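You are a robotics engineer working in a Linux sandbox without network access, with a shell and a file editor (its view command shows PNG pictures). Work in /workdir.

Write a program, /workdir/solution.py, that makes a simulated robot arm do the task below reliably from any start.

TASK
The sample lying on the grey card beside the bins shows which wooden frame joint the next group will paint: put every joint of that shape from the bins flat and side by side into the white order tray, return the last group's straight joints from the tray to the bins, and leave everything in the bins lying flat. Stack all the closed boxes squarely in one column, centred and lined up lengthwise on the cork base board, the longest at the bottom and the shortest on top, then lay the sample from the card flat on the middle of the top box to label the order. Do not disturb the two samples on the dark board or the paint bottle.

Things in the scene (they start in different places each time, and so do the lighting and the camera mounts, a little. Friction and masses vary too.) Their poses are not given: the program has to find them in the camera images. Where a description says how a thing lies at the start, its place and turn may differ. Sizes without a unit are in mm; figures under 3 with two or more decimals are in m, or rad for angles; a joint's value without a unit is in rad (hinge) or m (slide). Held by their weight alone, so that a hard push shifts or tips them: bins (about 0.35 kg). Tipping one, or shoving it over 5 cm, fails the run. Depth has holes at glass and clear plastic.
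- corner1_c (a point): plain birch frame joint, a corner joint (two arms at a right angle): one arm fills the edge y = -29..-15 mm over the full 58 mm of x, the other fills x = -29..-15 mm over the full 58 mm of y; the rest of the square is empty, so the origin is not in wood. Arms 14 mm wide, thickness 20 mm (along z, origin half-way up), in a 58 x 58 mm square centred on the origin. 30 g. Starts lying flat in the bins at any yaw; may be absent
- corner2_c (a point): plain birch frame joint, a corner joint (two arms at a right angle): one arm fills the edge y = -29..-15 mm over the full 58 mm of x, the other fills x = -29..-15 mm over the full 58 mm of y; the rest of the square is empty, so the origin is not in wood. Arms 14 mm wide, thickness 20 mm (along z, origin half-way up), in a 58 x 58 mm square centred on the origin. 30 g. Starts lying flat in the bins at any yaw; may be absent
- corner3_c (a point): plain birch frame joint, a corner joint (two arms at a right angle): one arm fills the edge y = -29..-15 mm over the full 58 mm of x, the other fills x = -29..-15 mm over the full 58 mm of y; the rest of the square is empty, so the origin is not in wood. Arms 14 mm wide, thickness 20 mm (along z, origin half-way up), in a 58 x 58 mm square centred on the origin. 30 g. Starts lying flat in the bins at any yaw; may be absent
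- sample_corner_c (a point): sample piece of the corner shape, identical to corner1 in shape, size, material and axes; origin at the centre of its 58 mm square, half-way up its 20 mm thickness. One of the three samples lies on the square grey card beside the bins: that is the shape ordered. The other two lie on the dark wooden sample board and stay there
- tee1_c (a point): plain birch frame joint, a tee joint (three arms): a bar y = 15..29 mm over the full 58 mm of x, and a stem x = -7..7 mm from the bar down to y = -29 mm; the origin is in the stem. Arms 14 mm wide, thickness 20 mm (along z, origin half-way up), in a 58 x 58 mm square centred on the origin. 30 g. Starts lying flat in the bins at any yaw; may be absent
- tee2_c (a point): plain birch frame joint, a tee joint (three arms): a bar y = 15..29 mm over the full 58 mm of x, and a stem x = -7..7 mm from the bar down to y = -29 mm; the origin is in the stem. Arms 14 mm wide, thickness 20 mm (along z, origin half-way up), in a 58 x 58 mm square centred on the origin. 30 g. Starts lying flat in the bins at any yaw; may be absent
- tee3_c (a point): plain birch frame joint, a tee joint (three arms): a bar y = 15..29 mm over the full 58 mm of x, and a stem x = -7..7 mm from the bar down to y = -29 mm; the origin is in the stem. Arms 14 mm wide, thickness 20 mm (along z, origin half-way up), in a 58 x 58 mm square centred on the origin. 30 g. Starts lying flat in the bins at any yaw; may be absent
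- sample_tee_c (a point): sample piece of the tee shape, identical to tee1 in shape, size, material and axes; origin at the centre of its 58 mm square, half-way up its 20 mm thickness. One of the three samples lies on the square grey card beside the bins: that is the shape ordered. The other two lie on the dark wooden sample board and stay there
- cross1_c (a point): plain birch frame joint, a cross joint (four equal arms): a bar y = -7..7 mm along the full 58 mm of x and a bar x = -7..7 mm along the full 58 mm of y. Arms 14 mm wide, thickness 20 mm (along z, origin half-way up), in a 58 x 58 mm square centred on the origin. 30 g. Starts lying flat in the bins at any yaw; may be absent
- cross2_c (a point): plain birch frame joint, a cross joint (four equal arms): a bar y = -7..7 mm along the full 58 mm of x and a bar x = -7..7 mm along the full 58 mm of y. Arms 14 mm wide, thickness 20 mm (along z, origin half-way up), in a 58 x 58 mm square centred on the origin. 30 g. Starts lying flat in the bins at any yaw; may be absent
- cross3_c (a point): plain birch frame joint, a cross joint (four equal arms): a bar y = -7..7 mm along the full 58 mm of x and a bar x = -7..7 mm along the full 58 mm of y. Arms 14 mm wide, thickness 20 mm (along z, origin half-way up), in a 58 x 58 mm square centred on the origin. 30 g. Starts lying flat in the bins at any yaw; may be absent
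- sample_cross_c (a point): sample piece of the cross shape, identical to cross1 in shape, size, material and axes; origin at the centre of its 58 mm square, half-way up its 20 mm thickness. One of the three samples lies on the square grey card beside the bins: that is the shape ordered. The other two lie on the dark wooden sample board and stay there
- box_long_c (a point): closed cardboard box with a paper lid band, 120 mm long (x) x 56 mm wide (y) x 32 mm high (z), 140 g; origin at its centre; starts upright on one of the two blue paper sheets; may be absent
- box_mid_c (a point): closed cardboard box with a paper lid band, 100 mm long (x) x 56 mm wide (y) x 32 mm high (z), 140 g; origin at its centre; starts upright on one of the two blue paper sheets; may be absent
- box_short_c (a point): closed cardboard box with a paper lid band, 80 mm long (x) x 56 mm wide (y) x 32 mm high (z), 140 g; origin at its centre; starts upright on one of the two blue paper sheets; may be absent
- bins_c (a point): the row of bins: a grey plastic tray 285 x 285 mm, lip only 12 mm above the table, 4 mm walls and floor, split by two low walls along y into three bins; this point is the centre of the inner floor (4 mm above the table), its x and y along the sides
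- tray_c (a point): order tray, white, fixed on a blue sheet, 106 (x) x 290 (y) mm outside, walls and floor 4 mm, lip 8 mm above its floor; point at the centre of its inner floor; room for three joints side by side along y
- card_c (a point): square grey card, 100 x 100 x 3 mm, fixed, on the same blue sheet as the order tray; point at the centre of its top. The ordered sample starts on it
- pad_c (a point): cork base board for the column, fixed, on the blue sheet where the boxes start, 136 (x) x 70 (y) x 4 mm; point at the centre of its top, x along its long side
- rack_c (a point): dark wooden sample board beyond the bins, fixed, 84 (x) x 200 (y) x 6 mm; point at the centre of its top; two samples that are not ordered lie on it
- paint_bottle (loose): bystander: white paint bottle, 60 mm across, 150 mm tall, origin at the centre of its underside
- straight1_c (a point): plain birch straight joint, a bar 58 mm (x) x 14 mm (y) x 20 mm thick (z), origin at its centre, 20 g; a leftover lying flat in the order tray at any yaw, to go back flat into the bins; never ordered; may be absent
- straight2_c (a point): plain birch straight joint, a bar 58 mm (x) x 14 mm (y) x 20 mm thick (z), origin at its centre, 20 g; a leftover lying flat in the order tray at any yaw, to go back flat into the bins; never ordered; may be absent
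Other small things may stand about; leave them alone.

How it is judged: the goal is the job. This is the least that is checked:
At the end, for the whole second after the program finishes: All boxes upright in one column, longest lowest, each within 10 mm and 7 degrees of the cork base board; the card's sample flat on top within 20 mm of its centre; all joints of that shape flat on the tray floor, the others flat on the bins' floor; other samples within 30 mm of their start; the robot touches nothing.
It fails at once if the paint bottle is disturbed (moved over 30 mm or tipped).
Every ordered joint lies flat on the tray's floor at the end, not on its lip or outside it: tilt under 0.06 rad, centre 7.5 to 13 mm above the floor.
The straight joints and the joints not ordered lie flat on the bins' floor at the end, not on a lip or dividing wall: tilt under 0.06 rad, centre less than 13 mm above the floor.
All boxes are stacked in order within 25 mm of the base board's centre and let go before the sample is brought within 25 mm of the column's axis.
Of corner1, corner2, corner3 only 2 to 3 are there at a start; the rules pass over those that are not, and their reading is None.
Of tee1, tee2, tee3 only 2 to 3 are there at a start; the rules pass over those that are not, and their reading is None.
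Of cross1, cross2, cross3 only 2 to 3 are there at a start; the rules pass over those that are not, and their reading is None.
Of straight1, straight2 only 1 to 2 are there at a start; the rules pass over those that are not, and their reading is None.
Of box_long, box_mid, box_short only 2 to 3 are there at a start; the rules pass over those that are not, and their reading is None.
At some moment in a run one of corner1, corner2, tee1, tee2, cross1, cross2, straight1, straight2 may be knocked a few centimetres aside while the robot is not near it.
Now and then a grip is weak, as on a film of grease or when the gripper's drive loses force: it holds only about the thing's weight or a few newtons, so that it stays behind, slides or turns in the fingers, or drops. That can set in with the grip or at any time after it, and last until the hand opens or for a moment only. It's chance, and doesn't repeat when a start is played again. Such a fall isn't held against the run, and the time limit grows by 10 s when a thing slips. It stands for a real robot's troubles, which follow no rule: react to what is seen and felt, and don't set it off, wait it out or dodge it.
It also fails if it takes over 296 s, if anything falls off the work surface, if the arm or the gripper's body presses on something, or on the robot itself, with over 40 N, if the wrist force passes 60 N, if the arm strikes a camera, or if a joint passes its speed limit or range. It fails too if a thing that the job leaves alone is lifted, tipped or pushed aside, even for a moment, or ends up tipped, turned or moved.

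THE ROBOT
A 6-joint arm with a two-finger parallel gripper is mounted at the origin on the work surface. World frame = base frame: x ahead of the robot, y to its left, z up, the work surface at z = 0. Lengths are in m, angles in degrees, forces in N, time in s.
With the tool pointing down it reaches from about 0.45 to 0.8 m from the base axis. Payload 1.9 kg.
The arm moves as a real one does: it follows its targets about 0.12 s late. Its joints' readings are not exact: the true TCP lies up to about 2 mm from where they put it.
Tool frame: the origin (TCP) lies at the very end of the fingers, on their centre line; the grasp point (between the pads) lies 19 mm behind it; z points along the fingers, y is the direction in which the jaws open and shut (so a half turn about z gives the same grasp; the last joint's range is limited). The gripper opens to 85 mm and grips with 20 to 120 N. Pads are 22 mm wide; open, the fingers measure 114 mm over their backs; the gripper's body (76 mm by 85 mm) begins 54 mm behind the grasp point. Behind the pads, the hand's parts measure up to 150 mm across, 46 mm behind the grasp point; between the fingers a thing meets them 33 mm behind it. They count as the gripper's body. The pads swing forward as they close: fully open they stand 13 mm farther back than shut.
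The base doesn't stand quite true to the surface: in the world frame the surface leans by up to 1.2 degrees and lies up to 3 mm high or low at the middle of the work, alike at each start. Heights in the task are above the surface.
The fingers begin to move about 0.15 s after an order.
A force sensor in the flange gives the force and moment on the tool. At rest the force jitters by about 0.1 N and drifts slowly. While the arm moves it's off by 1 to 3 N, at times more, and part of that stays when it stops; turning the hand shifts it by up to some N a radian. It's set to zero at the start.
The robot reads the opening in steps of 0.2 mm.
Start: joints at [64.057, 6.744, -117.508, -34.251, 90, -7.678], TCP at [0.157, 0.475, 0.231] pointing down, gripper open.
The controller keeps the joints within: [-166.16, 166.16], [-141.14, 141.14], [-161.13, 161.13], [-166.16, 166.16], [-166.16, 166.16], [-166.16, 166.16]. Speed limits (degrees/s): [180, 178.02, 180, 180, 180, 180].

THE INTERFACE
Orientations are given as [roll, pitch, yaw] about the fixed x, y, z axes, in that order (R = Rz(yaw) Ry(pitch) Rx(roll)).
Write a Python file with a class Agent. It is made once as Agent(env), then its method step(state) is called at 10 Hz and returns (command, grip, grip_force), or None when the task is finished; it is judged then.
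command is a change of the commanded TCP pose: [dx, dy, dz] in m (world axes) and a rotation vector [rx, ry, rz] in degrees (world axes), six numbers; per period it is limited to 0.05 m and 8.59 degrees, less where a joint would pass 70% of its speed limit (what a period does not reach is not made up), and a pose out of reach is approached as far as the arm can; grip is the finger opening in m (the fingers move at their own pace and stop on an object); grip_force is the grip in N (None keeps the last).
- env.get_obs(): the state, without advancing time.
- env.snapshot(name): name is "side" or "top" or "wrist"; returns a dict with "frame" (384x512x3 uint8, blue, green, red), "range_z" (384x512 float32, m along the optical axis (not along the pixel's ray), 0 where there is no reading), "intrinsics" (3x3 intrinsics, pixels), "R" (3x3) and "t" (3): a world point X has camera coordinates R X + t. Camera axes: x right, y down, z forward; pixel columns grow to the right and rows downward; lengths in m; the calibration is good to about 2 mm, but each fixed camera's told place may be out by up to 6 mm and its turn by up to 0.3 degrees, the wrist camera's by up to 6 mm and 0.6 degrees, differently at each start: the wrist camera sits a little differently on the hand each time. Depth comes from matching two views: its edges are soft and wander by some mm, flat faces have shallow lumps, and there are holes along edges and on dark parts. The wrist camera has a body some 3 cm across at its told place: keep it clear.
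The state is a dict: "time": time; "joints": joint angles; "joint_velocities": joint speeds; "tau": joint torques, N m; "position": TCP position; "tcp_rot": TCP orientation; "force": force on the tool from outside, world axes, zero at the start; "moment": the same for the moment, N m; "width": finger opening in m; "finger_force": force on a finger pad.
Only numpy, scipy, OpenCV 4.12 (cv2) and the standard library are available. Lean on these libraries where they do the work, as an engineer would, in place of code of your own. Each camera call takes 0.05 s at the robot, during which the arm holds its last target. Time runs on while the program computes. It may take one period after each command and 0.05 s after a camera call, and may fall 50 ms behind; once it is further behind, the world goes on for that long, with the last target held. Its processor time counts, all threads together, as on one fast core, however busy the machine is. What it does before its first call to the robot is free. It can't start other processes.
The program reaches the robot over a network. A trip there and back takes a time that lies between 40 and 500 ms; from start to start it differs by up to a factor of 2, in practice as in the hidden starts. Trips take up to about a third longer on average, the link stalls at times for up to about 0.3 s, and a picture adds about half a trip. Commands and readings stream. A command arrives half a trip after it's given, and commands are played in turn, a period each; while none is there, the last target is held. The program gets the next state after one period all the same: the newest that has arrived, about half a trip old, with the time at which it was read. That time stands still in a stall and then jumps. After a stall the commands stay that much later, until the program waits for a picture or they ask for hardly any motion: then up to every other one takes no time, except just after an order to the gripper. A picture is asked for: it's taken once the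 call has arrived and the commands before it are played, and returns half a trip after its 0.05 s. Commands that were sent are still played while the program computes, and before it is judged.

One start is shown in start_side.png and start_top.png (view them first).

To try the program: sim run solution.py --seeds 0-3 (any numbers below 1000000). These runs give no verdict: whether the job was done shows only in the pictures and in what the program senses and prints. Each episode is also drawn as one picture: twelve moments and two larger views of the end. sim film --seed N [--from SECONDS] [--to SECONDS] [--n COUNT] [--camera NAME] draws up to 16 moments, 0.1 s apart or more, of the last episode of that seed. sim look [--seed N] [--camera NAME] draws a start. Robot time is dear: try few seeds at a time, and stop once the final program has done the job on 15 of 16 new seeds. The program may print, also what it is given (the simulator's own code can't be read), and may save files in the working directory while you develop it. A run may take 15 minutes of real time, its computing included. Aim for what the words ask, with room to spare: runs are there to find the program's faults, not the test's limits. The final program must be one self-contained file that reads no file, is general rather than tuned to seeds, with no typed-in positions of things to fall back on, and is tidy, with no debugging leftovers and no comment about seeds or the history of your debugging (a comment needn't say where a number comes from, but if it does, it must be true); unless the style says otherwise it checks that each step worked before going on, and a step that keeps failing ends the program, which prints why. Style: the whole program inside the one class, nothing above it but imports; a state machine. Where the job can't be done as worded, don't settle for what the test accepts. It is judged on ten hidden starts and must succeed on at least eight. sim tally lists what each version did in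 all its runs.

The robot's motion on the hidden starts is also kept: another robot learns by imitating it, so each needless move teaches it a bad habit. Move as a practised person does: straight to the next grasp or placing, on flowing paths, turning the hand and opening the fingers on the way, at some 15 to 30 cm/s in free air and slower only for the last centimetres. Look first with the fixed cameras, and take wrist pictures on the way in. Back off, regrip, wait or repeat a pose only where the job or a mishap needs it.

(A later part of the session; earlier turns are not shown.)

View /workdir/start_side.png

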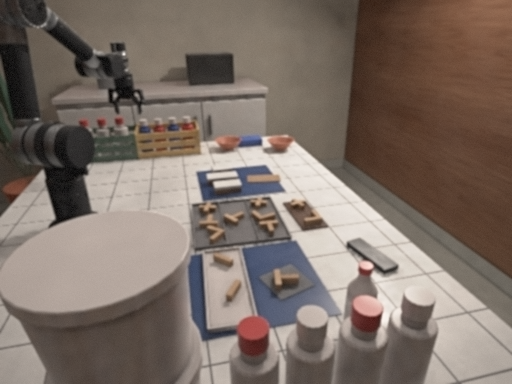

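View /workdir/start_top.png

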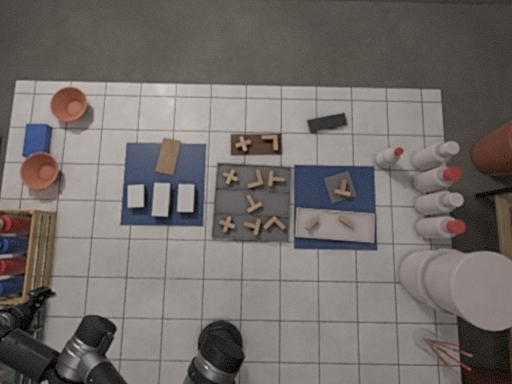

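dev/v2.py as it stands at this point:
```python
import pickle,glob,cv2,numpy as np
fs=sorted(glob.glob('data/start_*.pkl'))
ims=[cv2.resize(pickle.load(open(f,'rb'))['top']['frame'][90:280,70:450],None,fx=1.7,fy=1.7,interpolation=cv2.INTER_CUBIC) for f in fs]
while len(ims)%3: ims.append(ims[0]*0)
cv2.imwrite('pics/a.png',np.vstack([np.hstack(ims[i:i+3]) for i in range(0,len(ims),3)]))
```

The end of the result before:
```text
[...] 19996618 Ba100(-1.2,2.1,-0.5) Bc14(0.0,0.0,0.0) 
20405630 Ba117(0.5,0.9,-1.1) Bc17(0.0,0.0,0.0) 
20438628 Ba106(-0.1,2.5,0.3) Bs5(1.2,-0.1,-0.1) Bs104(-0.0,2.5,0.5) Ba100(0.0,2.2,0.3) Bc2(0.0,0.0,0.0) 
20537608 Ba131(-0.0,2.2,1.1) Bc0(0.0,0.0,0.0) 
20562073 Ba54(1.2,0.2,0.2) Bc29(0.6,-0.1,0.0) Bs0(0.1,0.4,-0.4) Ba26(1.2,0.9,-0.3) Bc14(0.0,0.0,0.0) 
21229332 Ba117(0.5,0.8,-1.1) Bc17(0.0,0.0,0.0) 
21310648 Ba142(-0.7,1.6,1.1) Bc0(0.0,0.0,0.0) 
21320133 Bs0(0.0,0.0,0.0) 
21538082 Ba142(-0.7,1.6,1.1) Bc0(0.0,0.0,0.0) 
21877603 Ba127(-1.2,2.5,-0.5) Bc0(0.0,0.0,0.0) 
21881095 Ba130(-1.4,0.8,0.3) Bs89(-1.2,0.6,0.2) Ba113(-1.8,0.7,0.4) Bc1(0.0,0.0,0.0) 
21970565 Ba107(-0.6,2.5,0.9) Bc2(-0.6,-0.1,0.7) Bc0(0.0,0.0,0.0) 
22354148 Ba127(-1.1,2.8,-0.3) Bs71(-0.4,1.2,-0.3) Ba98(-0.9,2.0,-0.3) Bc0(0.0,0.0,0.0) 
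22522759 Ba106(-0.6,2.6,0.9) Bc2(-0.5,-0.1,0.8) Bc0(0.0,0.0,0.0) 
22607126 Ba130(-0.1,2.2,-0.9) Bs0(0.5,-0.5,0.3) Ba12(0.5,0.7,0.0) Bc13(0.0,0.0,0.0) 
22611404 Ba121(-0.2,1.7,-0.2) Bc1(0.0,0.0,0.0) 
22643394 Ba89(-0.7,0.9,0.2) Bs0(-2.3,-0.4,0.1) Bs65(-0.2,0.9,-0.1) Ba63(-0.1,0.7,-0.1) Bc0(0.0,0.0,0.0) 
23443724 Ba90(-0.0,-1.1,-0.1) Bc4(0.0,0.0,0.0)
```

```bash
cd /workdir && export OMP_NUM_THREADS=1 OPENBLAS_NUM_THREADS=1; time sim run solution.py --seeds 104-107; sim run solution.py --seeds 100
```

```text
seed 104: ran (48.02 s, 0.34 s of it while the program computed)
  peaks (forces smoothed over 0.04 s; joint_speed as a share of its limit): {'wrist_N': 5.39, 'joint_speed': 0.45}
  printed:
      0.0 s  to move: long box, short box, tee, sample, tee, straight, straight
      6.5 s  long box set down
     12.1 s  short box set down
     18.8 s  tee set down
     24.6 s  straight set down
     30.6 s  straight set down
     36.3 s  tee set down
     43.4 s  the corner has moved
     43.7 s  sample set down
     46.7 s  job done; boxes and sample off the board's centre by 1.0, 0.4, 0.3 mm
seed 105: ran (47.23 s, 0.44 s of it while the program computed)
  peaks (forces smoothed over 0.04 s; joint_speed as a share of its limit): {'wrist_N': 6.37, 'joint_speed': 0.4}
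  printed:
      0.0 s  to move: mid box, long box, sample, corner, corner, straight, straight
      6.7 s  long box set down
     12.4 s  mid box set down
     19.6 s  corner set down
     25.8 s  straight set down
     31.5 s  the cross has moved
     31.7 s  corner set down
     37.1 s  straight set down
     45.1 s  sample set down
     45.9 s  job done; boxes and sample off the board's centre by 1.0, 0.4, 1.1 mm
seed 106: ran (50.85 s, 0.82 s of it while the program computed)
  peaks (forces smoothed over 0.04 s; joint_speed as a share of its limit): {'wrist_N': 6.49, 'joint_speed': 0.42}
  printed:
      0.0 s  to move: long box, mid box, short box, sample, corner, corner, straight
      8.1 s  straight set down
     14.6 s  corner set down
     20.2 s  corner set down
     27.8 s  long box set down
     33.2 s  mid box set down
     38.7 s  short box set down
     48.6 s  the corner has moved
     48.8 s  sample set down
     49.5 s  job done; boxes and sample off the board's centre by 0.7, 1.0, 0.6, 0.9 mm
seed 107: ran (63.46 s, 0.46 s of it while the program computed)
  peaks (forces smoothed over 0.04 s; joint_speed as a share of its limit): {'wrist_N': 7.27, 'joint_speed': 0.4}
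  printed:
      0.0 s  to move: short box, long box, corner, sample, corner, corner, straight, straight
      7.5 s  long box set down
     13.2 s  short box set down
     20.3 s  corner set down
     28.6 s  straight set down
     34.9 s  corner set down
     38.7 s  the straight fell out of the fingers
     40.5 s  found the straight 2 mm from its last place (flat)
     45.4 s  straight set down
     50.8 s  the tee has moved
     51.1 s  corner set down
     60.3 s  the sample has slid 2 mm and turned -1 degrees in the fingers
     61.4 s  sample set down
     62.1 s  job done; boxes and sample off the board's centre by 1.2, 2.7, 1.1 mm
seed 104 drawn, picture: /workdir/pics/film_55_104.png
seed 105 drawn, picture: /workdir/pics/film_55_105.png
seed 106 drawn, picture: /workdir/pics/film_55_106.png
seed 107 drawn, picture: /workdir/pics/film_55_107.png
4 run
seed 100: ran (55.68 s, 0.08 s of it while the program computed)
  peaks (forces smoothed over 0.04 s; joint_speed as a share of its limit): {'wrist_N': 5.99, 'joint_speed': 0.45}
  printed:
      0.0 s  to move: short box, mid box, long box, cross, sample, cross, cross, straight
      5.2 s  the straight has slid 3 mm and turned 0 degrees in the fingers
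      6.6 s  straight set down
     12.1 s  cross set down
     18.0 s  the straight has moved
     18.3 s  cross set down
     24.9 s  cross set down
     33.4 s  long box set down
     39.0 s  mid box set down
     45.0 s  short box set down
     53.6 s  sample set down
     54.3 s  job done; boxes and sample off the board's centre by 0.9, 1.0, 0.7, 1.0 mm
seed 100 drawn, picture: /workdir/pics/film_56_100.png
1 run

real	3m30.092s
user	0m0.040s
sys	0m0.012s
```

```bash
cd /workdir && cat > dev/ends.py <<'EOF'
import sys,cv2,numpy as np
ims=[]
for f in sys.argv[1:]:
    im=cv2.imread(f)[675:]
    top=cv2.resize(im[110:360,660:1090],None,fx=1.8,fy=1.8,interpolation=cv2.INTER_CUBIC)
    r=np.hstack([im[:,:600],top[:450]]).copy();cv2.putText(r,f[-11:-4],(5,40),0,.8,(0,0,255),2);ims.append(r)
cv2.imwrite('pics/a.png',np.vstack(ims))
EOF
python3 dev/ends.py pics/film_55_10[4-7].png
```

View /workdir/pics/a.png

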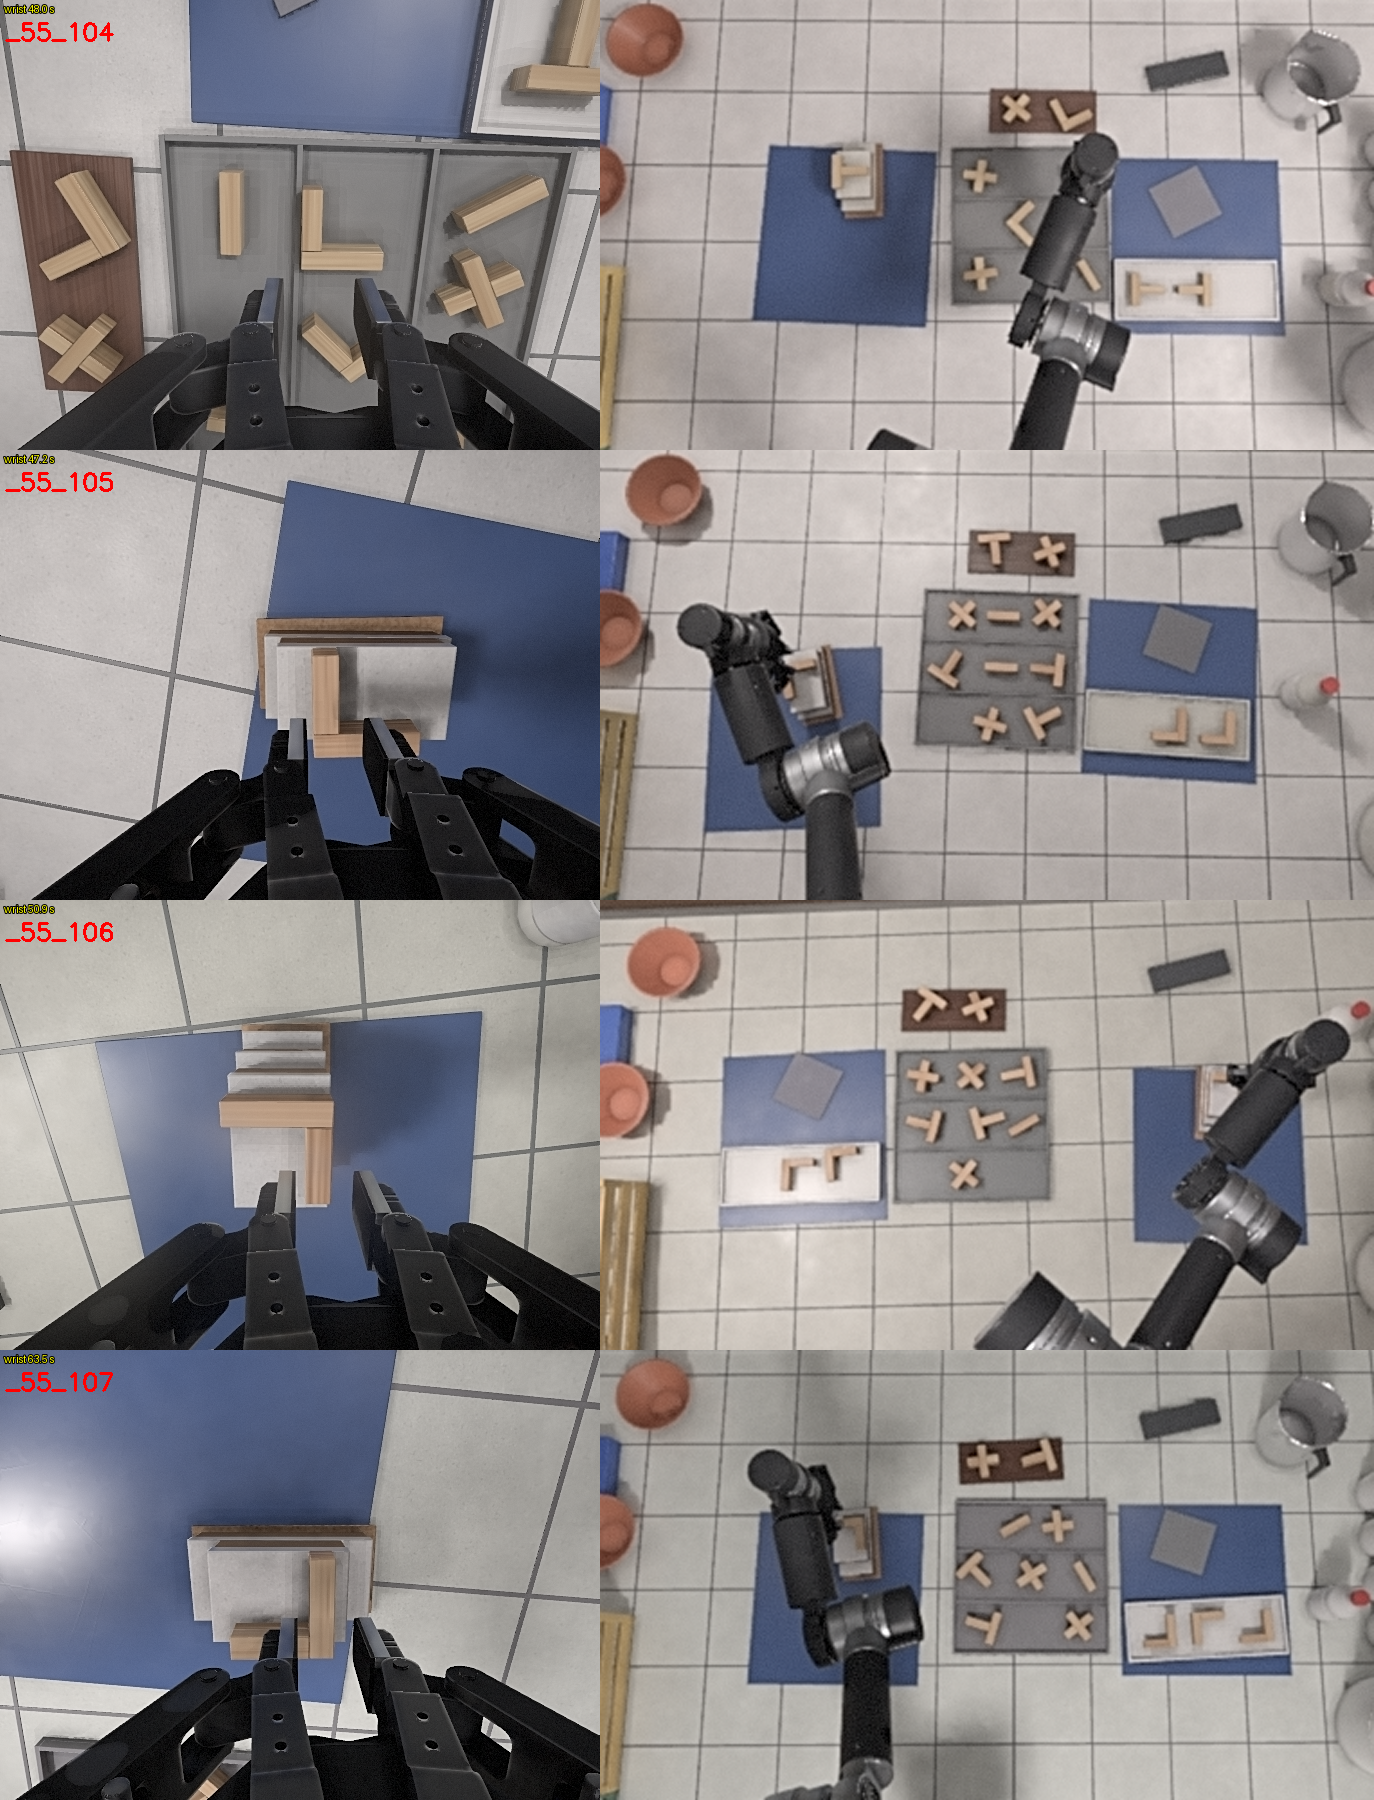

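```bash
cd /workdir && export OMP_NUM_THREADS=1 OPENBLAS_NUM_THREADS=1; time sim run solution.py --seeds 108-111
```

```text
seed 108: ran (50.77 s, 0.58 s of it while the program computed)
  peaks (forces smoothed over 0.04 s; joint_speed as a share of its limit): {'wrist_N': 6.57, 'joint_speed': 0.38}
  printed:
      0.0 s  to move: short box, mid box, tee, sample, tee, straight, straight
      7.1 s  straight set down
     13.9 s  tee set down
     20.0 s  straight set down
     26.6 s  tee set down
     34.5 s  mid box set down
     39.9 s  short box set down
     48.7 s  sample set down
     49.4 s  job done; boxes and sample off the board's centre by 1.0, 0.9, 0.4 mm
seed 109: ran (53.15 s, 0.81 s of it while the program computed)
  peaks (forces smoothed over 0.04 s; joint_speed as a share of its limit): {'wrist_N': 5.8, 'joint_speed': 0.41}
  printed:
      0.0 s  to move: long box, short box, sample, corner, corner, corner, straight, straight
      6.7 s  long box set down
     12.2 s  short box set down
     19.1 s  corner set down
     25.7 s  straight set down
     32.6 s  corner set down
     38.0 s  straight set down
     43.6 s  corner set down
     51.1 s  sample set down
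     51.8 s  job done; boxes and sample off the board's centre by 0.8, 0.2, 0.6 mm
seed 110: ran (50.21 s, 0.84 s of it while the program computed)
  peaks (forces smoothed over 0.04 s; joint_speed as a share of its limit): {'wrist_N': 5.58, 'joint_speed': 0.51}
  printed:
      0.0 s  to move: long box, mid box, cross, sample, straight, cross, straight
      6.0 s  the straight has slid 2 mm and turned -1 degrees in the fingers
      7.3 s  straight set down
     14.3 s  cross set down
     19.9 s  straight set down
     26.3 s  cross set down
     33.4 s  long box set down
     39.1 s  mid box set down
     47.9 s  the cross has moved
     47.9 s  the cross has moved
     48.1 s  sample set down
     48.8 s  job done; boxes and sample off the board's centre by 0.8, 1.4, 2.4 mm
seed 111: ran (53.06 s, 0.85 s of it while the program computed)
  peaks (forces smoothed over 0.04 s; joint_speed as a share of its limit): {'wrist_N': 5.6, 'joint_speed': 0.44}
  printed:
      0.0 s  to move: short box, long box, tee, sample, straight, tee, straight
      7.4 s  long box set down
     12.8 s  found the corner 50 mm from its last place (unsure)
     13.1 s  short box set down
     23.9 s  tee set down
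     31.4 s  straight set down
     37.8 s  tee set down
     43.5 s  straight set down
     51.0 s  sample set down
     51.7 s  job done; boxes and sample off the board's centre by 1.0, 1.8, 0.7 mm
seed 108 drawn, picture: /workdir/pics/film_60_108.png
seed 109 drawn, picture: /workdir/pics/film_60_109.png
seed 110 drawn, picture: /workdir/pics/film_60_110.png
seed 111 drawn, picture: /workdir/pics/film_60_111.png
4 run

real	2m11.975s
user	0m0.061s
sys	0m0.013s
```

```bash
cd /workdir && python3 dev/ends.py pics/film_60_10[89].png pics/film_60_11[01].png
```

View /workdir/pics/a.png

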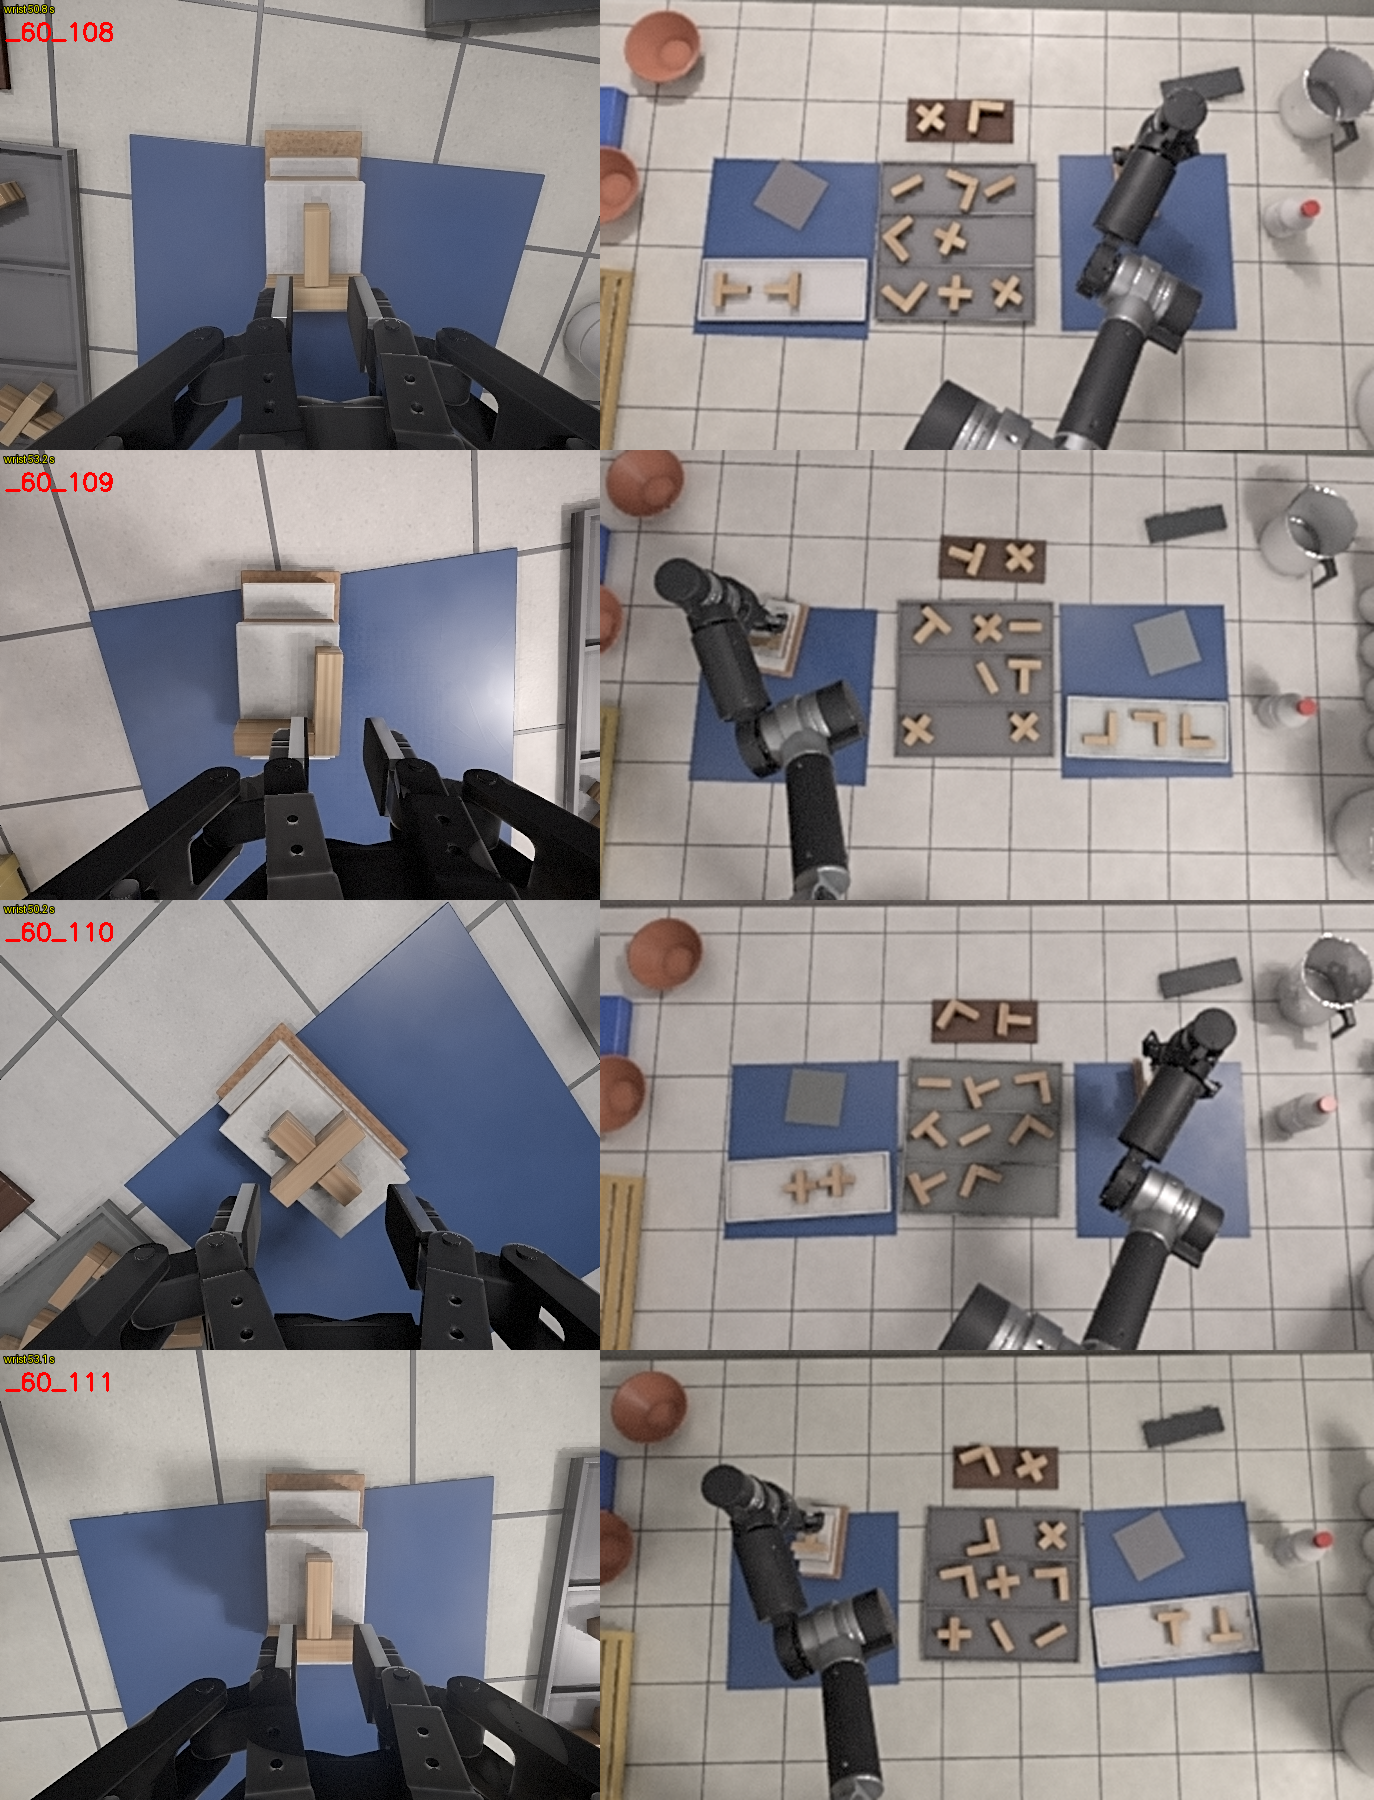

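```bash
cd /workdir && export OMP_NUM_THREADS=1 OPENBLAS_NUM_THREADS=1; time sim run solution.py --seeds 112-115
```

```text
seed 112: ran (45.23 s, 0.13 s of it while the program computed)
  peaks (forces smoothed over 0.04 s; joint_speed as a share of its limit): {'wrist_N': 6.65, 'joint_speed': 0.33}
  printed:
      0.0 s  to move: mid box, long box, short box, sample, cross, cross, straight
      6.5 s  long box set down
     12.0 s  mid box set down
     17.5 s  short box set down
     23.8 s  cross set down
     30.1 s  straight set down
     35.7 s  cross set down
     43.1 s  sample set down
     43.9 s  job done; boxes and sample off the board's centre by 0.8, 0.3, 0.7, 1.7 mm
seed 113: ran (49.1 s, 0.53 s of it while the program computed)
  peaks (forces smoothed over 0.04 s; joint_speed as a share of its limit): {'wrist_N': 6.21, 'joint_speed': 0.32}
  printed:
      0.0 s  to move: long box, short box, cross, sample, cross, cross, straight
      6.9 s  long box set down
     10.5 s  the short box fell out of the fingers
     10.9 s  found the short box 1 mm from its last place (flat)
     15.9 s  short box set down
     22.2 s  cross set down
     27.8 s  cross set down
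     33.6 s  straight set down
     40.0 s  cross set down
     47.0 s  sample set down
     47.8 s  job done; boxes and sample off the board's centre by 1.0, 0.6, 1.9 mm
seed 114: ran (64.98 s, 0.35 s of it while the program computed)
  peaks (forces smoothed over 0.04 s; joint_speed as a share of its limit): {'wrist_N': 13.5, 'joint_speed': 0.48}
  printed:
      0.0 s  to move: mid box, long box, short box, sample, tee, tee, straight, tee, straight
      6.7 s  straight set down
     15.3 s  tee set down
     20.8 s  the tee has moved
     21.1 s  straight set down
     27.5 s  tee set down
     34.8 s  tee set down
     42.6 s  long box set down
     48.0 s  mid box set down
     53.4 s  short box set down
     62.9 s  sample set down
     63.7 s  job done; boxes and sample off the board's centre by 2.9, 0.8, 0.4, 0.5 mm
seed 115: ran (61.56 s, 0.38 s of it while the program computed)
  peaks (forces smoothed over 0.04 s; joint_speed as a share of its limit): {'wrist_N': 6.75, 'joint_speed': 0.49}
  printed:
      0.0 s  to move: long box, short box, mid box, tee, sample, tee, tee, straight
      7.5 s  straight set down
     11.1 s  the tee fell out of the fingers
     11.7 s  found the tee 14 mm from its last place (flat)
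     16.9 s  tee set down
     23.2 s  tee set down
     30.2 s  tee set down
     37.7 s  the corner has moved
     38.0 s  long box set down
     43.6 s  mid box set down
     49.2 s  short box set down
     59.5 s  sample set down
     60.2 s  job done; boxes and sample off the board's centre by 1.0, 1.1, 0.8, 0.5 mm
seed 112 drawn, picture: /workdir/pics/film_64_112.png
seed 113 drawn, picture: /workdir/pics/film_64_113.png
seed 114 drawn, picture: /workdir/pics/film_64_114.png
seed 115 drawn, picture: /workdir/pics/film_64_115.png
4 run

real	2m40.280s
user	0m0.030s
sys	0m0.011s
```

```bash
cd /workdir && python3 dev/ends.py pics/film_64_11[2-5].png
```

View /workdir/pics/a.png

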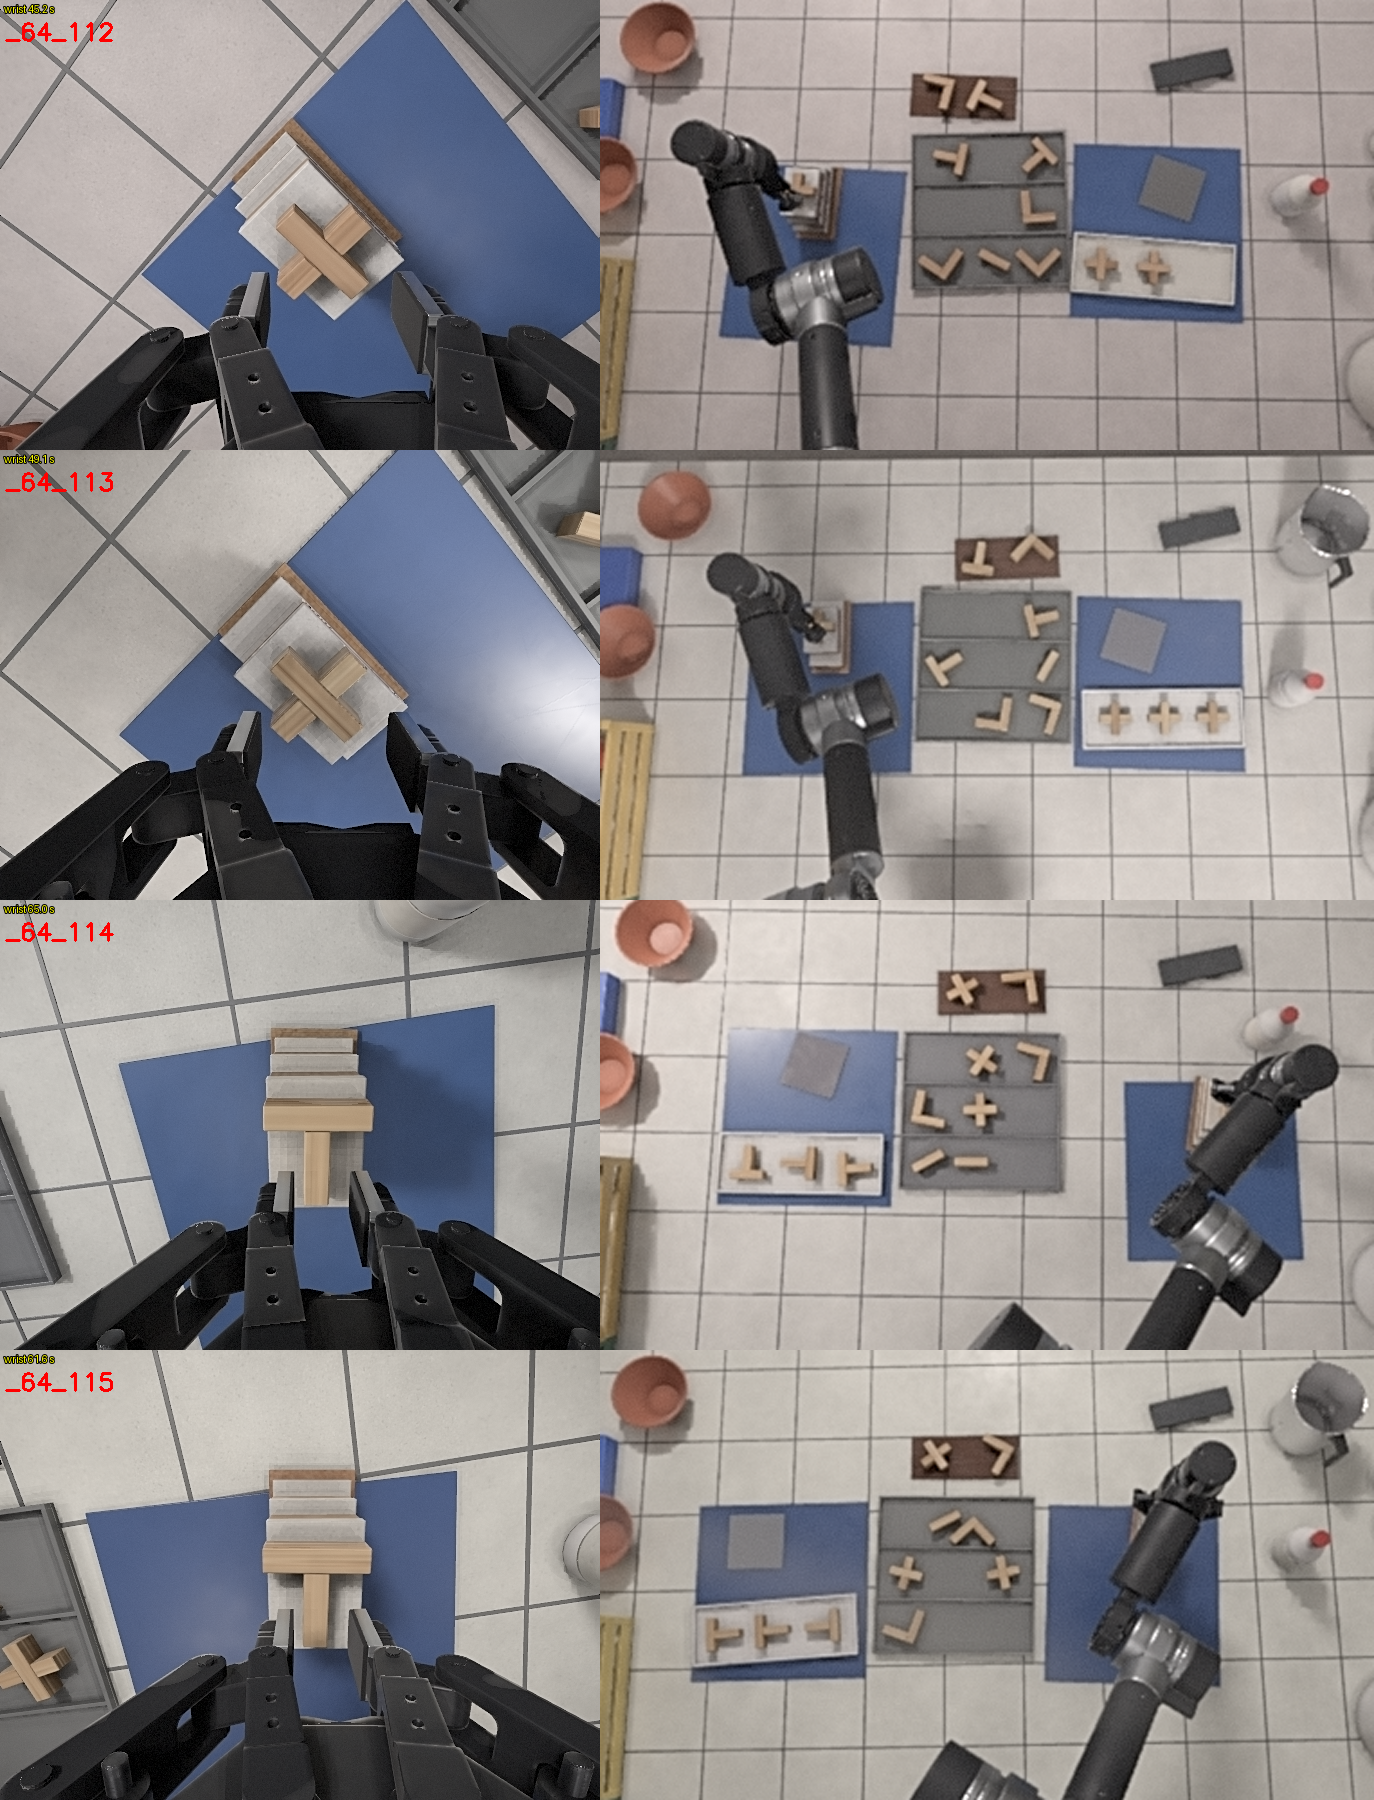

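```bash
cd /workdir && export OMP_NUM_THREADS=1 OPENBLAS_NUM_THREADS=1; sim film --seed 114 --from 0 --to 64 --n 16 --camera top; time sim run solution.py --seeds 116-119
```

```text
picture: /workdir/pics/part_4_114.png
seed 116: ran (56.27 s, 0.33 s of it while the program computed)
  peaks (forces smoothed over 0.04 s; joint_speed as a share of its limit): {'wrist_N': 4.85, 'joint_speed': 0.44}
  printed:
      0.0 s  to move: long box, short box, sample, tee, tee, tee, straight, straight
      6.2 s  long box set down
     11.6 s  short box set down
     19.0 s  tee set down
     25.2 s  straight set down
     30.8 s  found the straight 3 mm from its last place (unsure)
     31.1 s  tee set down
     37.0 s  straight set down
     42.9 s  tee set down
     51.3 s  the cross has moved
     51.5 s  sample set down
     54.9 s  job done; boxes and sample off the board's centre by 1.2, 0.9, 0.5 mm
seed 117: ran (64.93 s, 0.54 s of it while the program computed)
  peaks (forces smoothed over 0.04 s; joint_speed as a share of its limit): {'wrist_N': 5.96, 'joint_speed': 0.48}
  printed:
      0.0 s  to move: long box, short box, mid box, sample, tee, tee, tee, straight, straight
      7.3 s  long box set down
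     12.8 s  mid box set down
     18.4 s  short box set down
     25.4 s  straight set down
     30.9 s  tee set down
     37.8 s  straight set down
     44.3 s  tee set down
     51.9 s  the corner has moved
     52.1 s  tee set down
     62.9 s  sample set down
     63.6 s  job done; boxes and sample off the board's centre by 0.8, 0.9, 0.4, 0.5 mm
seed 118: ran (61.47 s, 0.33 s of it while the program computed)
  peaks (forces smoothed over 0.04 s; joint_speed as a share of its limit): {'wrist_N': 16.85, 'joint_speed': 0.48}
  printed:
      0.0 s  to move: short box, mid box, sample, corner, corner, corner, straight, straight
      7.3 s  straight set down
     13.4 s  corner set down
     18.8 s  the straight touched down 3 mm early
     19.3 s  straight set down
     23.4 s  the corner fell out of the fingers
     24.0 s  found the corner 1 mm from its last place (flat)
     29.4 s  found the tee 41 mm from its last place (unsure)
     29.7 s  corner set down
     35.8 s  corner set down
     44.8 s  mid box set down
     50.2 s  short box set down
     59.4 s  sample set down
     60.1 s  job done; boxes and sample off the board's centre by 1.0, 0.9, 2.9 mm
seed 119: ran (52.24 s, 0.23 s of it while the program computed)
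  peaks (forces smoothed over 0.04 s; joint_speed as a share of its limit): {'wrist_N': 5.72, 'joint_speed': 0.48}
  printed:
      0.0 s  to move: long box, short box, mid box, cross, sample, cross, straight
      7.3 s  straight set down
     13.2 s  cross set down
     20.1 s  cross set down
     27.3 s  long box set down
     32.8 s  mid box set down
     37.9 s  the cross has moved
     38.1 s  short box set down
     46.7 s  the cross has moved
     46.9 s  sample set down
     50.9 s  job done; boxes and sample off the board's centre by 1.0, 0.6, 0.4, 0.2 mm
seed 116 drawn, picture: /workdir/pics/film_68_116.png
seed 117 drawn, picture: /workdir/pics/film_68_117.png
seed 118 drawn, picture: /workdir/pics/film_68_118.png
seed 119 drawn, picture: /workdir/pics/film_68_119.png
4 run

real	2m21.115s
user	0m0.048s
sys	0m0.016s
```

```bash
cd /workdir && python3 dev/ends.py pics/film_68_11[6-9].png; sim tally | tail -15
```

View /workdir/pics/a.png

View /workdir/pics/part_4_114.png

```text
version 1, dev/probe.py: 14 runs, on seeds 0-13; peak wrist force 0 N, highest fall 0 mm, largest shift of a thing to be left alone 0 mm
version 2, dev/scan.py: 1 runs, on seeds 1; peak wrist force 2 N, highest fall 0 mm, largest shift of a thing to be left alone 0 mm
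version 3, dev/touch.py: 2 runs, on seeds 0-1; peak wrist force 37 N, highest fall 0 mm, largest shift of a thing to be left alone 0 mm
version 4, dev/wrap.py: 6 runs, on seeds 0-5; peak wrist force 19 N, highest fall 2 mm, largest shift of a thing to be left alone 0 mm
version 5, dev/wrap_drop.py: 6 runs, on seeds 6-9; peak wrist force 21 N, highest fall 48 mm, largest shift of a thing to be left alone 0 mm
version 6, dev/wrap_edge.py: 3 runs, on seeds 8-10; peak wrist force 64 N, highest fall 48 mm, largest shift of a thing to be left alone 0 mm
version 7, dev/wrap_edge.py: 7 runs, on seeds 9-12; peak wrist force 65 N, highest fall 8 mm, largest shift of a thing to be left alone 0 mm
version 8, dev/wrap_box.py: 3 runs, on seeds 1-2; peak wrist force 12 N, highest fall 13 mm, largest shift of a thing to be left alone 0 mm
version 9, dev/wrap_dropbox.py: 4 runs, on seeds 6,12-14; peak wrist force 21 N, highest fall 66 mm, largest shift of a thing to be left alone 0 mm
version 10, solution.py: 4 runs, on seeds 100-103; peak wrist force 6 N, highest fall 0 mm, largest shift of a thing to be left alone 0 mm
version 11, dev/wrap.py: 1 runs, on seeds 100; peak wrist force 10 N, highest fall 0 mm, largest shift of a thing to be left alone 0 mm
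version 12, solution.py as it stands: 17 runs, on seeds 100,104-119; peak wrist force 17 N, highest fall 1 mm, largest shift of a thing to be left alone 0 mm
```

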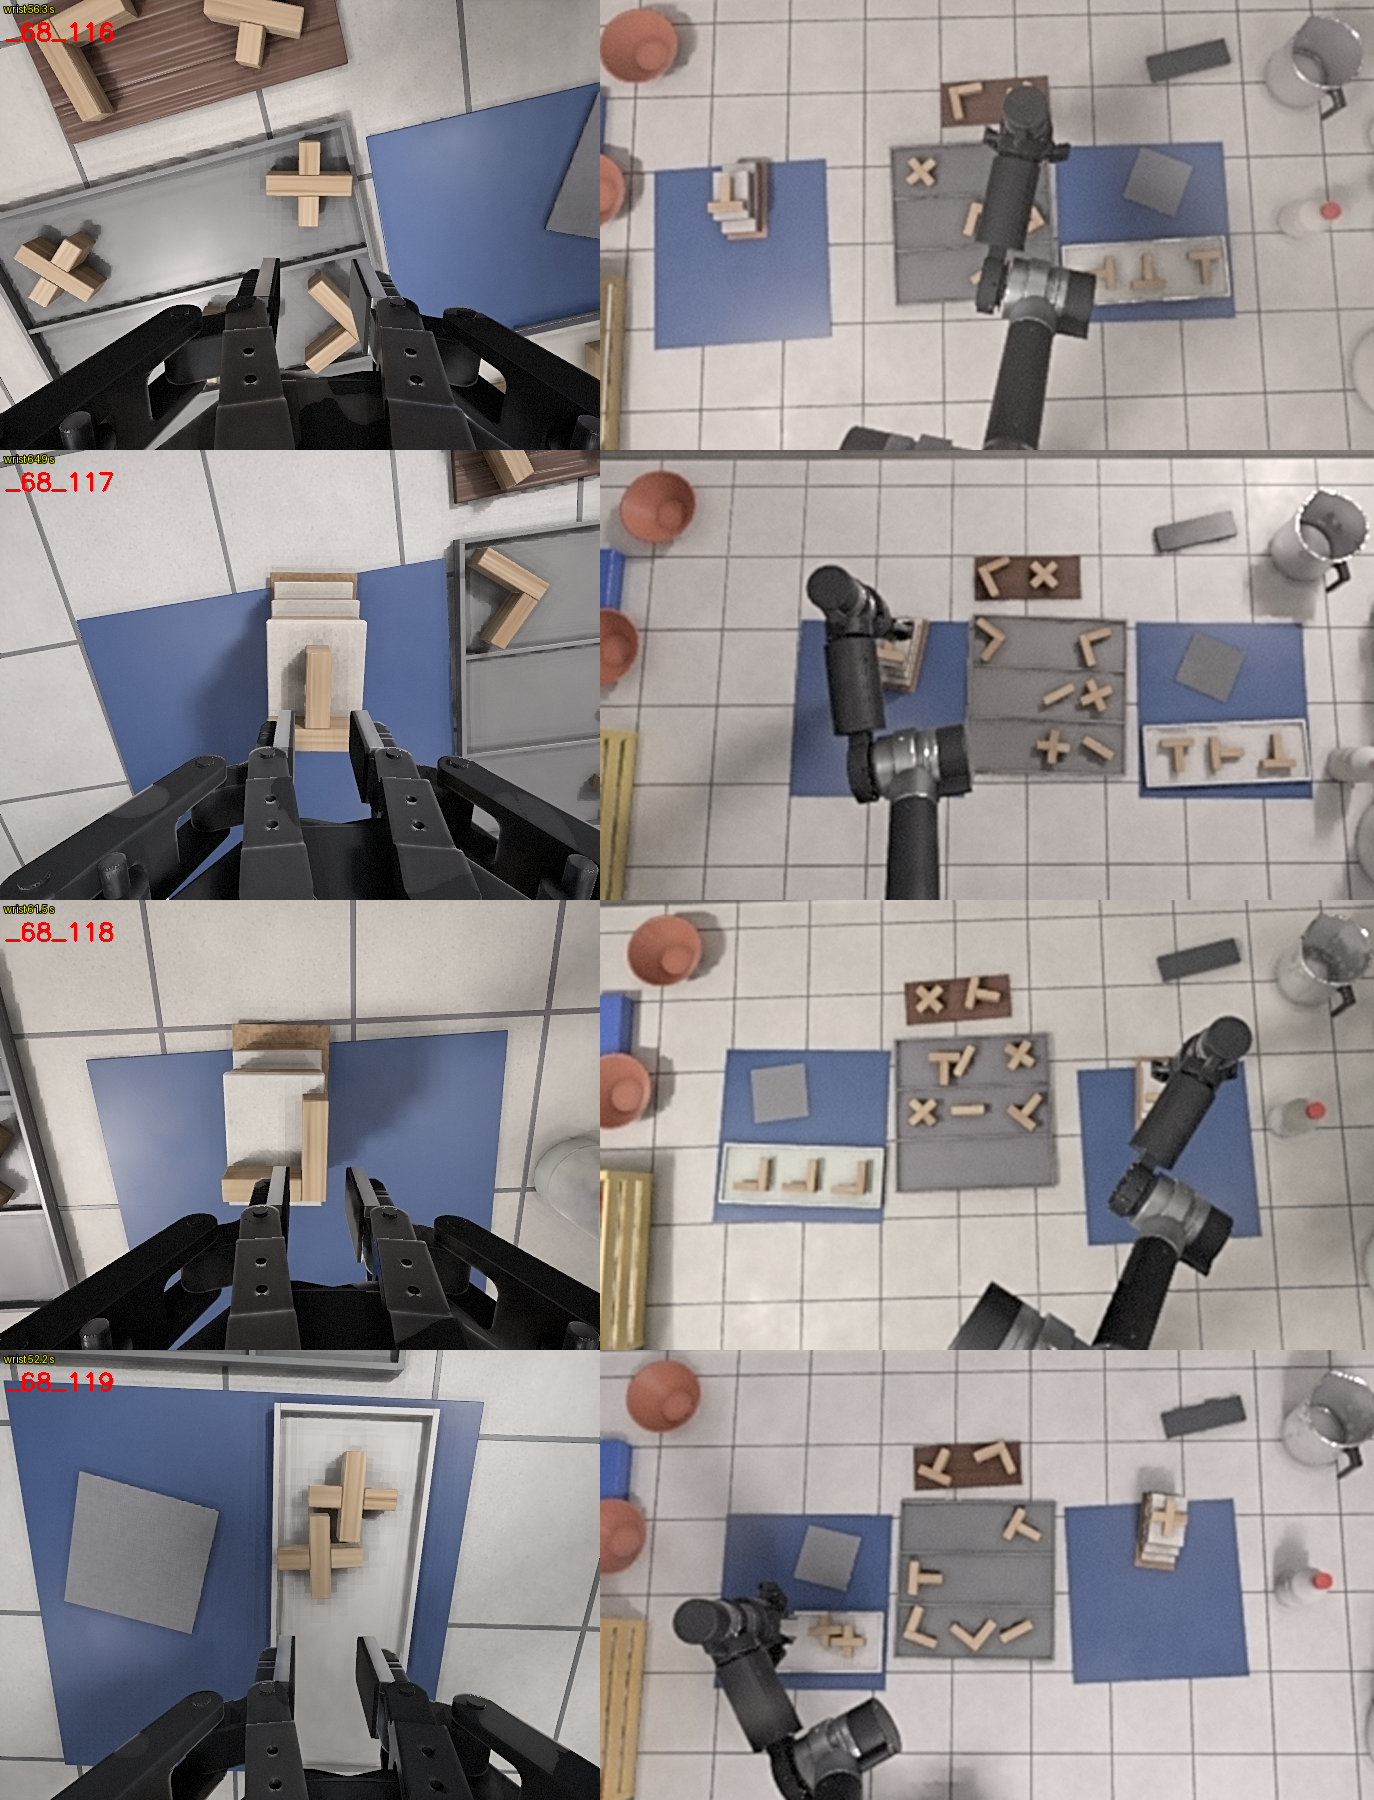

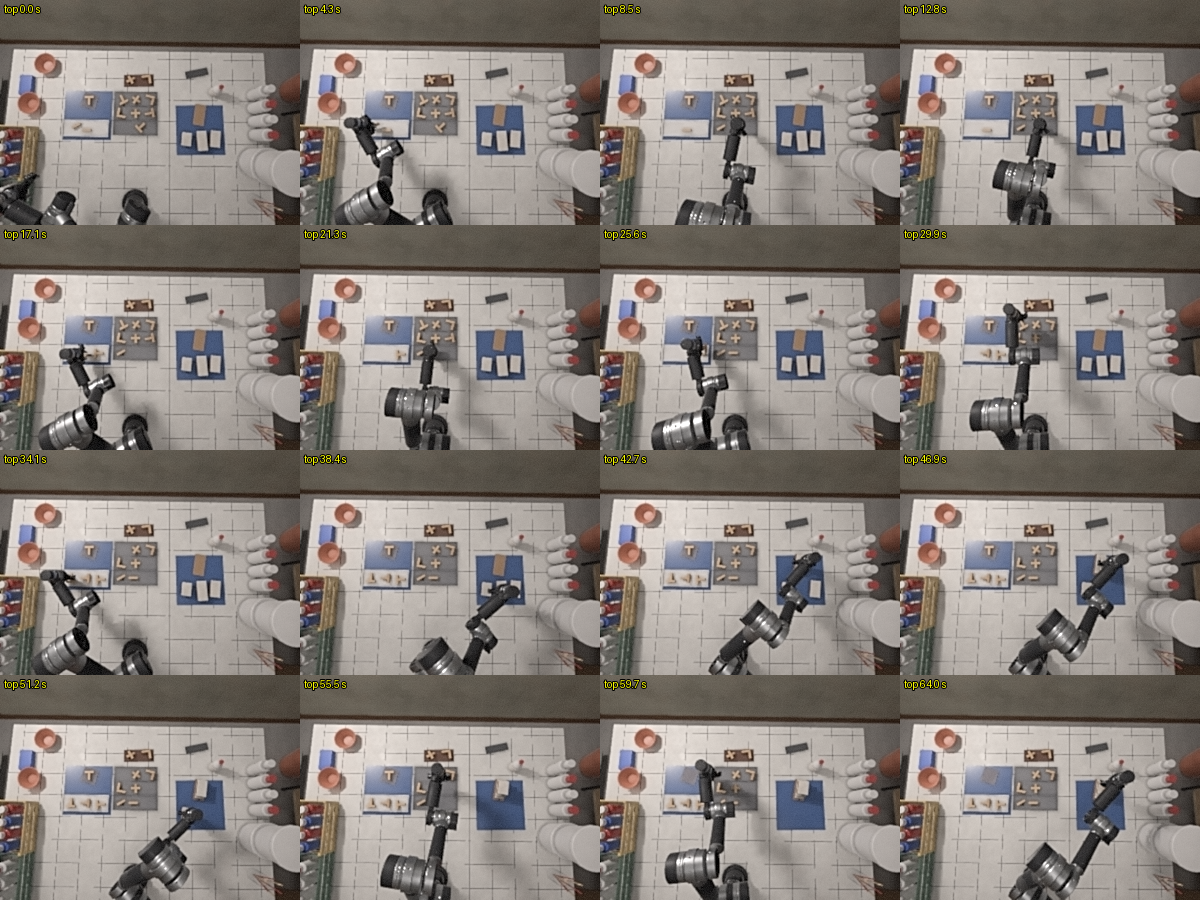

